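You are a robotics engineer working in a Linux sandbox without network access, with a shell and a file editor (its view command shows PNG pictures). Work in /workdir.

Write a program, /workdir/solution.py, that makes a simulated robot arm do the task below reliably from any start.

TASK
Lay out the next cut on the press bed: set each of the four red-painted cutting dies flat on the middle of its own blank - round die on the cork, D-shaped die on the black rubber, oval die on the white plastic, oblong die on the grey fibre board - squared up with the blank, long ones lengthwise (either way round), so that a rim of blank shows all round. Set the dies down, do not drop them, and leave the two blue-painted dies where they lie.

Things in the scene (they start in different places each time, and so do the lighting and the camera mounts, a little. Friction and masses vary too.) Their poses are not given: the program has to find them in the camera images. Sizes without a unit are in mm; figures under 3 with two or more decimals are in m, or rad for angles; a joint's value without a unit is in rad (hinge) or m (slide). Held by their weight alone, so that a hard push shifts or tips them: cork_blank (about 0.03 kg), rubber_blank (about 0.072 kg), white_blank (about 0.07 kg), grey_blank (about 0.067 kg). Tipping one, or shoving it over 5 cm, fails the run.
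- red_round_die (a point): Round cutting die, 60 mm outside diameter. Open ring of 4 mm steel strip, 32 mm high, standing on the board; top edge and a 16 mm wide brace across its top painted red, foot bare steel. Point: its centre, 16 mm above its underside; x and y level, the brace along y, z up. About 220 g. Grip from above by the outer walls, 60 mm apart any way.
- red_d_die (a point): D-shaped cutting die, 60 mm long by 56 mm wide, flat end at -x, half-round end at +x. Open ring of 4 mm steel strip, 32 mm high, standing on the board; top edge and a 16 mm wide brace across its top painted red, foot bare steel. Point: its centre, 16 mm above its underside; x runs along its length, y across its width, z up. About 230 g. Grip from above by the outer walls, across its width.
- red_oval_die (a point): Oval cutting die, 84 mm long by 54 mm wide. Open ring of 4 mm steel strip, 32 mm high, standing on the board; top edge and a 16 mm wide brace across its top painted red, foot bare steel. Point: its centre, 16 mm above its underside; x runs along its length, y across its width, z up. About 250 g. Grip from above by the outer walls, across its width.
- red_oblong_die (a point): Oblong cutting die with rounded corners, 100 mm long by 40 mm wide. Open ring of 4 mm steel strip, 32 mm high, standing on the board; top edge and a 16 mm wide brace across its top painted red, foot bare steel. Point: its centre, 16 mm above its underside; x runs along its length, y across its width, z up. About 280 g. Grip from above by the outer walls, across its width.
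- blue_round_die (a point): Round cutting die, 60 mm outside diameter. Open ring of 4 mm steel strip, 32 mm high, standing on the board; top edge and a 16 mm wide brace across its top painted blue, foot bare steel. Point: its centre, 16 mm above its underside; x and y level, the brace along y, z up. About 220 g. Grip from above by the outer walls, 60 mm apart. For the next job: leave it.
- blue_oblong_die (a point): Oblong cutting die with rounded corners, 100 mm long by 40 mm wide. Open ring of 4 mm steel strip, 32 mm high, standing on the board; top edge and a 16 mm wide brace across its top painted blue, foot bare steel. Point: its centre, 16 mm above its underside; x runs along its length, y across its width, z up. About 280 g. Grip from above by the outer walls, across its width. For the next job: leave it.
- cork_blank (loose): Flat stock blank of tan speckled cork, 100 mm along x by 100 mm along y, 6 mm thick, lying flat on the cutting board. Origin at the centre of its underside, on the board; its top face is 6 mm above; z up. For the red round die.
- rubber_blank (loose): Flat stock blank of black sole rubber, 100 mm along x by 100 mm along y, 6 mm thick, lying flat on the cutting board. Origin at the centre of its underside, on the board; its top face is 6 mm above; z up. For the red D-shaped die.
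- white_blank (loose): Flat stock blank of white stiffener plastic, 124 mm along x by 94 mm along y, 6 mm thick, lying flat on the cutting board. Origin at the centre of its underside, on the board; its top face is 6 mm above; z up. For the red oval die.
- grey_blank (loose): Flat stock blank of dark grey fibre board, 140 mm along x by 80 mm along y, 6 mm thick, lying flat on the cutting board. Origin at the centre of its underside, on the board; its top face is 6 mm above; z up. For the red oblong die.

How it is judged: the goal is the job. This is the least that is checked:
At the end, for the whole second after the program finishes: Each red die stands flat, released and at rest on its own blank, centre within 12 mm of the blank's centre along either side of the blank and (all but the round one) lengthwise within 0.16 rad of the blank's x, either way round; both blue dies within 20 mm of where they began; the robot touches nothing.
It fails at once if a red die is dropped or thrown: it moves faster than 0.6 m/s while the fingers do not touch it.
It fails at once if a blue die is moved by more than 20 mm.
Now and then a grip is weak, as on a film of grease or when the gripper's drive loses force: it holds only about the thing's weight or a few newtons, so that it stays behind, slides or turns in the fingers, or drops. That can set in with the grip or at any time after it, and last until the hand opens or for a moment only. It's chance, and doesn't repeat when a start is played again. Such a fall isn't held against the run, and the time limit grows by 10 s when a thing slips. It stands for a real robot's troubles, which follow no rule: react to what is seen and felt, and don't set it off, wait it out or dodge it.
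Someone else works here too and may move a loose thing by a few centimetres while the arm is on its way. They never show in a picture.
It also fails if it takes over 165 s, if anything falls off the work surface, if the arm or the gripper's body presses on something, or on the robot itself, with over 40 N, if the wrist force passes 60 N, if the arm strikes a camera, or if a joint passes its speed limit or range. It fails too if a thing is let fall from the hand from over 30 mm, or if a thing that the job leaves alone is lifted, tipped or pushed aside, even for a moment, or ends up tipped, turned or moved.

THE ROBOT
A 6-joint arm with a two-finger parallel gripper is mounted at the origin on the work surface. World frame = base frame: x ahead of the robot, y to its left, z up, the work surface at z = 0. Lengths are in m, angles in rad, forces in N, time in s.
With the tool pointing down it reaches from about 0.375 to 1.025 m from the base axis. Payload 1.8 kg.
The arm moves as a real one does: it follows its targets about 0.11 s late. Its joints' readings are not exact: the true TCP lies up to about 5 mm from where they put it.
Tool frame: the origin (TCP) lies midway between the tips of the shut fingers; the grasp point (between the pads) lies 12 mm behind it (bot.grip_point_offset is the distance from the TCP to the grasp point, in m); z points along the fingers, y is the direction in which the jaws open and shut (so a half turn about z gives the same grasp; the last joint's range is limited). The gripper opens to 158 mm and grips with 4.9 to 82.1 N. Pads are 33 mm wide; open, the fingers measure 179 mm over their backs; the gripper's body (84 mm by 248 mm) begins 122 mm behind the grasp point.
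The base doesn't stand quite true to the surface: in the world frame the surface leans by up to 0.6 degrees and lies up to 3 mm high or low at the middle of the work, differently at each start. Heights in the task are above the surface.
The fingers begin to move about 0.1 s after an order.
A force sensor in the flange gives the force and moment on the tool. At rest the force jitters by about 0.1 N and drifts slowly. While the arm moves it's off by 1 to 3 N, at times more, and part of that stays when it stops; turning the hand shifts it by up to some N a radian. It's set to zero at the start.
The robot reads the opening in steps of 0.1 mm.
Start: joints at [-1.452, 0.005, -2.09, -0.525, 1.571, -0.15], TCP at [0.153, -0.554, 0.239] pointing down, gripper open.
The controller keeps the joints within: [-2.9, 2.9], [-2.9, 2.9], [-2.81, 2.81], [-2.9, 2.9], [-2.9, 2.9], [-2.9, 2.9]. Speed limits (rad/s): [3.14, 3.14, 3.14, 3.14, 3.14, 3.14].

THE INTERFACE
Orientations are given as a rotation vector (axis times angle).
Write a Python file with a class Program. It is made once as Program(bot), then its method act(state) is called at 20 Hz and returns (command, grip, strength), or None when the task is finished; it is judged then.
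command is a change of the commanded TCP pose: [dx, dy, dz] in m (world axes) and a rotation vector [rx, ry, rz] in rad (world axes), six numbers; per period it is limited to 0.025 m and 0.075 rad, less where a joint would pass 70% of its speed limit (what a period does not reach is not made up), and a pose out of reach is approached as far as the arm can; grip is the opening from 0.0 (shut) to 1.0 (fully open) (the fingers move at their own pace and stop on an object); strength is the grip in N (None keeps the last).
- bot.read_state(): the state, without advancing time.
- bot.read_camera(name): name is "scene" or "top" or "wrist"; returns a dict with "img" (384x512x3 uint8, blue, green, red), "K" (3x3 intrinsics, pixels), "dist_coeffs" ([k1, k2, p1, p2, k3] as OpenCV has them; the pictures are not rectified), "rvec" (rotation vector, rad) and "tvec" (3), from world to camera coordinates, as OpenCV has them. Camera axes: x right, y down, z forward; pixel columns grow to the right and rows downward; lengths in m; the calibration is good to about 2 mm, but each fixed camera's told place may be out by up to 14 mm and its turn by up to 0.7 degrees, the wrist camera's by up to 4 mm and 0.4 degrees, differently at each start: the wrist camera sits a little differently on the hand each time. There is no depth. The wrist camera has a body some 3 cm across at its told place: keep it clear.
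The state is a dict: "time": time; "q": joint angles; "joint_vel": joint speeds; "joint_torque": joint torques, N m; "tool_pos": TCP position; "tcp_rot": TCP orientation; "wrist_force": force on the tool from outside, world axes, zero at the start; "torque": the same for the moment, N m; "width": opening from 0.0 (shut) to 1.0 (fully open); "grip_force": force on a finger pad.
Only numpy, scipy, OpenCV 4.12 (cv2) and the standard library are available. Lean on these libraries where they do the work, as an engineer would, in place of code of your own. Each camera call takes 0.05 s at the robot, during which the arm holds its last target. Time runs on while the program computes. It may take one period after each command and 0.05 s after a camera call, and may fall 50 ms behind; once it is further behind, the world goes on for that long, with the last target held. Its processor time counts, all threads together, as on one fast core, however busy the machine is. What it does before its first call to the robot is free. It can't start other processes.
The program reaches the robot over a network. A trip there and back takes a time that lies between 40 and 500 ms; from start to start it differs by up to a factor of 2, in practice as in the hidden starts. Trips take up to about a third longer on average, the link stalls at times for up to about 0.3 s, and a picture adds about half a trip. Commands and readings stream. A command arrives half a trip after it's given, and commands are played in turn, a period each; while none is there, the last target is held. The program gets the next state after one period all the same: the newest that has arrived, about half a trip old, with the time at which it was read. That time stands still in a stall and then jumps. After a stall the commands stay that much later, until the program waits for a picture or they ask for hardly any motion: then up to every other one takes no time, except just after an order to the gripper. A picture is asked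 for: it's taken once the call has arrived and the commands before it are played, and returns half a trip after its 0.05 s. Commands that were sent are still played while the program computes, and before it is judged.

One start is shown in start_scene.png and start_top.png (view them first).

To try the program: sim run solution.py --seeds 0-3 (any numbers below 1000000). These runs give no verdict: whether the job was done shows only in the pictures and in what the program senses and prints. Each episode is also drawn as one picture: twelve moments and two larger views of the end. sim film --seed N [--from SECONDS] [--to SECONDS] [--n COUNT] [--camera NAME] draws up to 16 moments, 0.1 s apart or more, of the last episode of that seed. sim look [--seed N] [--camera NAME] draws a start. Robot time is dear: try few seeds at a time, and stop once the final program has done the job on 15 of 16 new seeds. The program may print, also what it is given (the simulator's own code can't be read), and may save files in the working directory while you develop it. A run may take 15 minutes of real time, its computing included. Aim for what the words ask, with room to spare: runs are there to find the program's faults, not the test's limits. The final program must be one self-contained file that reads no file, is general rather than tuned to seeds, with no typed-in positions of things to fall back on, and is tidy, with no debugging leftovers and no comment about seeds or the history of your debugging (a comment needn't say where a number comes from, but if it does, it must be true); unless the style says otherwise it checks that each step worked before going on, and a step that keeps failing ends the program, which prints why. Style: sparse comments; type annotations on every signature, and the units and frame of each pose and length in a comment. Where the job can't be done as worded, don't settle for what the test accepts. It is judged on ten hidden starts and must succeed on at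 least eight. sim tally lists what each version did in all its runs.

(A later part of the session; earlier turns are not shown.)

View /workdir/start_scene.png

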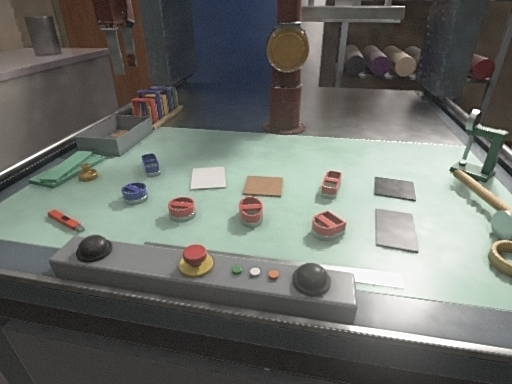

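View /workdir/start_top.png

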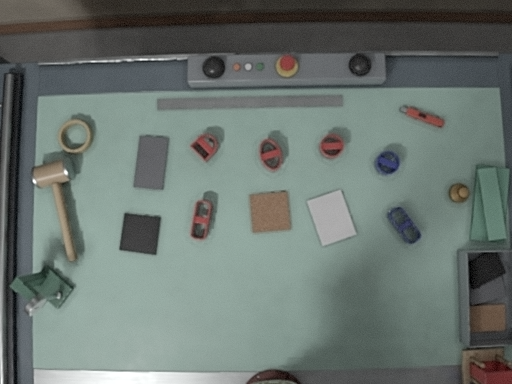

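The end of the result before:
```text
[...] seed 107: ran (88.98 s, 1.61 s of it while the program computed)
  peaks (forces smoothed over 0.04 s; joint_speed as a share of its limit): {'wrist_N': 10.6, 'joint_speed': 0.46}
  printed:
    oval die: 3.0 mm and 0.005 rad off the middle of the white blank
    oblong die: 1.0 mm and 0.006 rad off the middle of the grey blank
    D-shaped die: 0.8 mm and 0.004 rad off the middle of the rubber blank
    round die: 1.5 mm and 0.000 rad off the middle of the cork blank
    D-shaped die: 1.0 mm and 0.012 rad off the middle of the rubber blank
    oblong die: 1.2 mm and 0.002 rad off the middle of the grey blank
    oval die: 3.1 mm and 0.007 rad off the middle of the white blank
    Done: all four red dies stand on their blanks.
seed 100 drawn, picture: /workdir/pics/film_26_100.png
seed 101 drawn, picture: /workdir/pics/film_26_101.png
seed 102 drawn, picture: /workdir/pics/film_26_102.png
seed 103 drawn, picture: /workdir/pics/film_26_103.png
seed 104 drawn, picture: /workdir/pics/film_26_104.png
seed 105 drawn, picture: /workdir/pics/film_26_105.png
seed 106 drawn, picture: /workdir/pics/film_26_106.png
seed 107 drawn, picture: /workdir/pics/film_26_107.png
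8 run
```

```bash
cd /workdir; sim film --seed 104 --from 8 --to 20 --n 16 --camera wrist; sim film --seed 100 --from 37 --to 52 --n 16 --camera wrist;  sim run solution.py --seeds 108-115
```

```text
picture: /workdir/pics/part_0_104.png
picture: /workdir/pics/part_1_100.png
seed 108: ran (88.41 s, 1.86 s of it while the program computed)
  peaks (forces smoothed over 0.04 s; joint_speed as a share of its limit): {'wrist_N': 9.87, 'joint_speed': 0.43}; upsets: ['red_round_die_body was moved 27 mm at 5.9 s']
  printed:
    D-shaped die: 1.5 mm and 0.016 rad off the middle of the rubber blank
    round die: 3.0 mm and 0.000 rad off the middle of the cork blank
    oblong die: 1.3 mm and 0.004 rad off the middle of the grey blank
    oval die: 1.9 mm and 0.005 rad off the middle of the white blank
    D-shaped die: 1.0 mm and 0.013 rad off the middle of the rubber blank
    round die: 3.1 mm and 0.000 rad off the middle of the cork blank
    oblong die: 1.3 mm and 0.004 rad off the middle of the grey blank
    Done: all four red dies stand on their blanks.
seed 109: ran (92.54 s, 1.68 s of it while the program computed)
  peaks (forces smoothed over 0.04 s; joint_speed as a share of its limit): {'wrist_N': 20.57, 'joint_speed': 0.37}
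  printed:
    D-shaped die: 1.1 mm and 0.016 rad off the middle of the rubber blank
    oblong die: 1.2 mm and 0.001 rad off the middle of the grey blank
    round die: 1.4 mm and 0.000 rad off the middle of the cork blank
    oval die: 2.1 mm and 0.012 rad off the middle of the white blank
    round die: 1.2 mm and 0.000 rad off the middle of the cork blank
    oblong die: 0.6 mm and 0.008 rad off the middle of the grey blank
    D-shaped die: 0.9 mm and 0.002 rad off the middle of the rubber blank
    Done: all four red dies stand on their blanks.
seed 110: ran (84.05 s, 1.51 s of it while the program computed)
  peaks (forces smoothed over 0.04 s; joint_speed as a share of its limit): {'wrist_N': 14.19, 'joint_speed': 0.37}
  printed:
    oval die: 1.5 mm and 0.004 rad off the middle of the white blank
    oblong die: 1.4 mm and 0.001 rad off the middle of the grey blank
    D-shaped die: 0.6 mm and 0.006 rad off the middle of the rubber blank
    round die: 1.1 mm and 0.000 rad off the middle of the cork blank
    oblong die: 1.5 mm and 0.005 rad off the middle of the grey blank
    oval die: 1.6 mm and 0.005 rad off the middle of the white blank
    D-shaped die: 0.6 mm and 0.007 rad off the middle of the rubber blank
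    Done: all four red dies stand on their blanks.
seed 111: ran (88.06 s, 1.82 s of it while the program computed)
  peaks (forces smoothed over 0.04 s; joint_speed as a share of its limit): {'wrist_N': 15.33, 'joint_speed': 0.46}
  printed:
    oval die: 1.6 mm and 0.021 rad off the middle of the white blank
    oblong die: 1.1 mm and 0.000 rad off the middle of the grey blank
    D-shaped die: 0.6 mm and 0.009 rad off the middle of the rubber blank
    round die: 1.0 mm and 0.000 rad off the middle of the cork blank
    oval die: 1.6 mm and 0.017 rad off the middle of the white blank
    D-shaped die: 0.9 mm and 0.009 rad off the middle of the rubber blank
    oblong die: 1.3 mm and 0.007 rad off the middle of the grey blank
    Done: all four red dies stand on their blanks.
seed 112: ran (95.6 s, 1.97 s of it while the program computed)
  peaks (forces smoothed over 0.04 s; joint_speed as a share of its limit): {'wrist_N': 17.04, 'joint_speed': 0.35}
  printed:
    round die: 1.6 mm and 0.000 rad off the middle of the cork blank
    oval die: 3.0 mm and 0.003 rad off the middle of the white blank
    D-shaped die: 1.2 mm and 0.015 rad off the middle of the rubber blank
    oblong die: 1.9 mm and 0.003 rad off the middle of the grey blank
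    oval die: 2.8 mm and 0.005 rad off the middle of the white blank
    D-shaped die: 0.9 mm and 0.004 rad off the middle of the rubber blank
    round die: 1.5 mm and 0.000 rad off the middle of the cork blank
    Done: all four red dies stand on their blanks.
seed 113: ran (82.02 s, 1.69 s of it while the program computed)
  peaks (forces smoothed over 0.04 s; joint_speed as a share of its limit): {'wrist_N': 14.95, 'joint_speed': 0.46}
  printed:
    oval die: 1.1 mm and 0.007 rad off the middle of the white blank
    D-shaped die: 0.5 mm and 0.004 rad off the middle of the rubber blank
    round die: 1.1 mm and 0.000 rad off the middle of the cork blank
    oblong die: 0.9 mm and 0.011 rad off the middle of the grey blank
    oval die: 1.1 mm and 0.005 rad off the middle of the white blank
    round die: 1.2 mm and 0.000 rad off the middle of the cork blank
    D-shaped die: 0.6 mm and 0.004 rad off the middle of the rubber blank
    Done: all four red dies stand on their blanks.
seed 114: ran (91.44 s, 1.62 s of it while the program computed)
  peaks (forces smoothed over 0.04 s; joint_speed as a share of its limit): {'wrist_N': 11.8, 'joint_speed': 0.41}
  printed:
    oblong die: 2.2 mm and 0.005 rad off the middle of the grey blank
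    round die: 1.8 mm and 0.000 rad off the middle of the cork blank
    oval die: 1.4 mm and 0.008 rad off the middle of the white blank
    D-shaped die: 0.5 mm and 0.014 rad off the middle of the rubber blank
    oblong die: 2.2 mm and 0.002 rad off the middle of the grey blank
    oval die: 1.4 mm and 0.008 rad off the middle of the white blank
    round die: 1.7 mm and 0.000 rad off the middle of the cork blank
    Done: all four red dies stand on their blanks.
seed 115: ran (89.64 s, 2.16 s of it while the program computed)
  peaks (forces smoothed over 0.04 s; joint_speed as a share of its limit): {'wrist_N': 13.9, 'joint_speed': 0.46}
  printed:
    oblong die: 2.4 mm and 0.003 rad off the middle of the grey blank
    D-shaped die: 0.4 mm and 0.004 rad off the middle of the rubber blank
    oval die: 1.3 mm and 0.006 rad off the middle of the white blank
    round die: 1.7 mm and 0.000 rad off the middle of the cork blank
    oval die: 1.5 mm and 0.005 rad off the middle of the white blank
    D-shaped die: 0.3 mm and 0.005 rad off the middle of the rubber blank
    oblong die: 2.3 mm and 0.004 rad off the middle of the grey blank
    Done: all four red dies stand on their blanks.
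seed 108 drawn, picture: /workdir/pics/film_34_108.png
seed 109 drawn, picture: /workdir/pics/film_34_109.png
seed 110 drawn, picture: /workdir/pics/film_34_110.png
seed 111 drawn, picture: /workdir/pics/film_34_111.png
seed 112 drawn, picture: /workdir/pics/film_34_112.png
seed 113 drawn, picture: /workdir/pics/film_34_113.png
seed 114 drawn, picture: /workdir/pics/film_34_114.png
seed 115 drawn, picture: /workdir/pics/film_34_115.png
8 run
```

```bash
cd /workdir; python3 -c "
import cv2,numpy as np,glob
fs=[glob.glob(f'pics/film_*_{s}.png')[0] for s in range(100,116)]
im=[cv2.imread(f)[675:,600:][90:330,60:540] for f in fs]
cv2.imwrite('m.png',np.vstack([np.hstack(im[i:i+4]) for i in range(0,16,4)]))"; sim tally; md5sum solution.py
```

View /workdir/m.png

View /workdir/pics/part_0_104.png

View /workdir/pics/part_1_100.png

```text
version 1, probe.py: 1 runs, on seeds 1; peak wrist force 7 N, highest fall 0 mm, largest shift of a thing to be left alone 0 mm
version 2, dev.py: 1 runs, on seeds 1; peak wrist force 16 N, highest fall 0 mm, largest shift of a thing to be left alone 0 mm
version 3, dev.py: 4 runs, on seeds 1-4; peak wrist force 27 N, highest fall 2 mm, largest shift of a thing to be left alone 0 mm
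version 4, dev.py: 4 runs, on seeds 2,5-7; peak wrist force 28 N, highest fall 0 mm, largest shift of a thing to be left alone 0 mm
version 5, dev.py: 4 runs, on seeds 6,8-10; peak wrist force 15 N, highest fall 0 mm, largest shift of a thing to be left alone 0 mm
version 6, f1.py: 2 runs, on seeds 11-12; peak wrist force 12 N, highest fall 40 mm, largest shift of a thing to be left alone 2 mm
version 7, f1.py: 1 runs, on seeds 11; peak wrist force 16 N, highest fall 40 mm, largest shift of a thing to be left alone 4 mm
version 8, f2.py: 1 runs, on seeds 13; peak wrist force 18 N, highest fall 26 mm, largest shift of a thing to be left alone 0 mm
version 9, solution.py as it stands: 16 runs, on seeds 100-115; peak wrist force 21 N, highest fall 0 mm, largest shift of a thing to be left alone 0 mm
ada923dd8f5b616918ed5687429fb4be  solution.py
```

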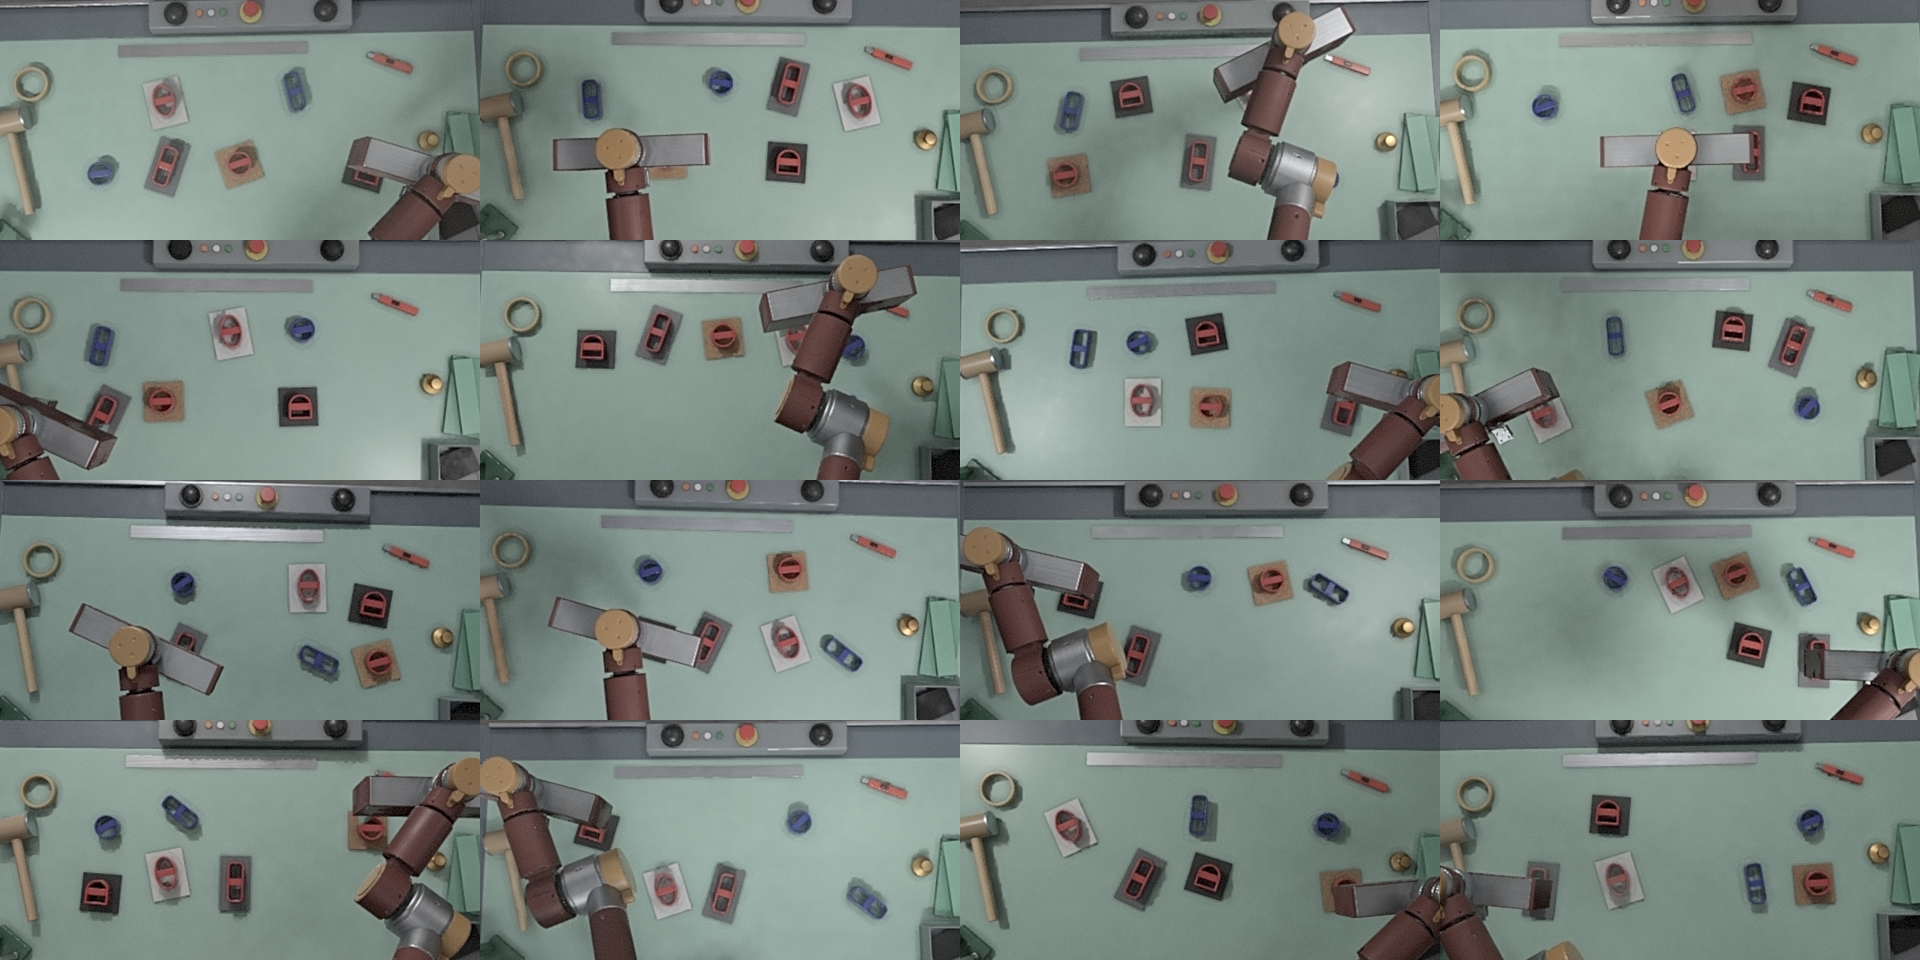

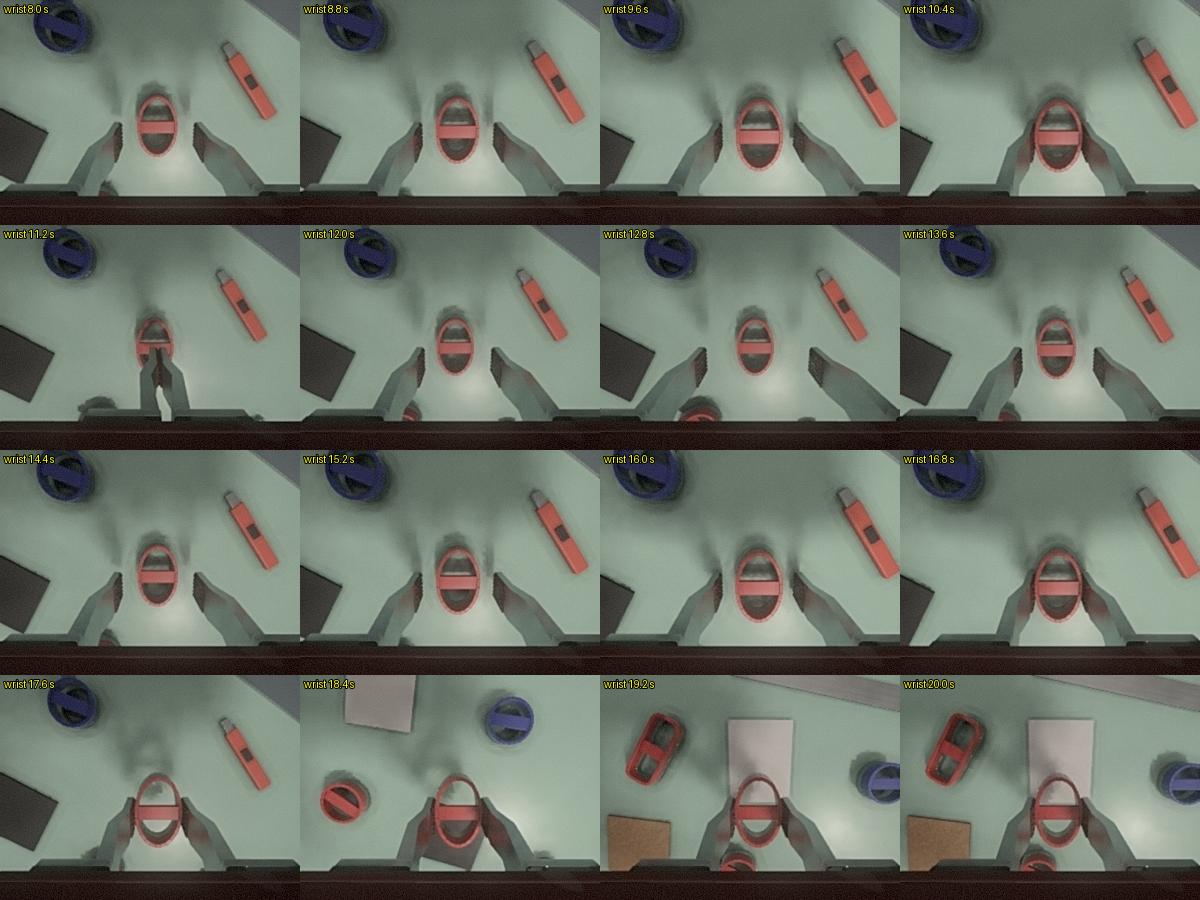

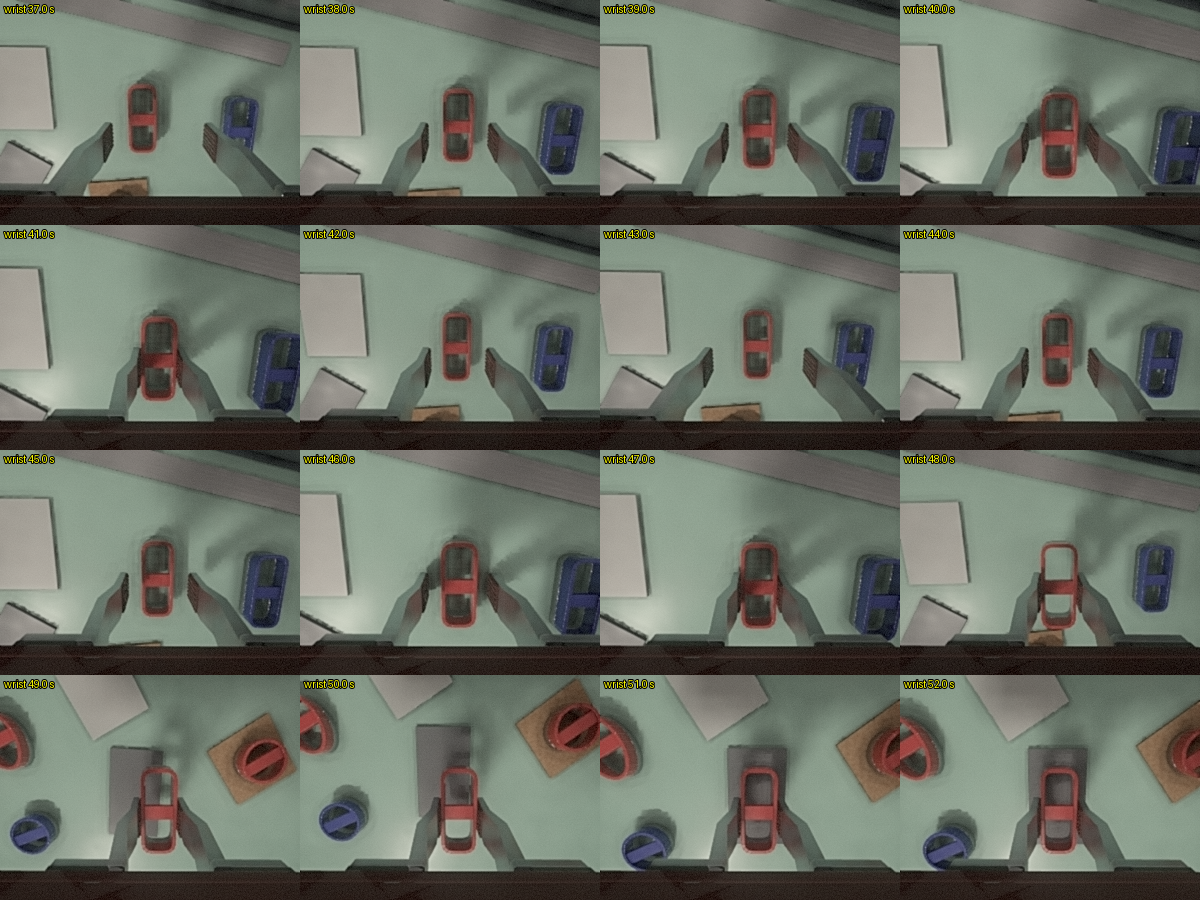

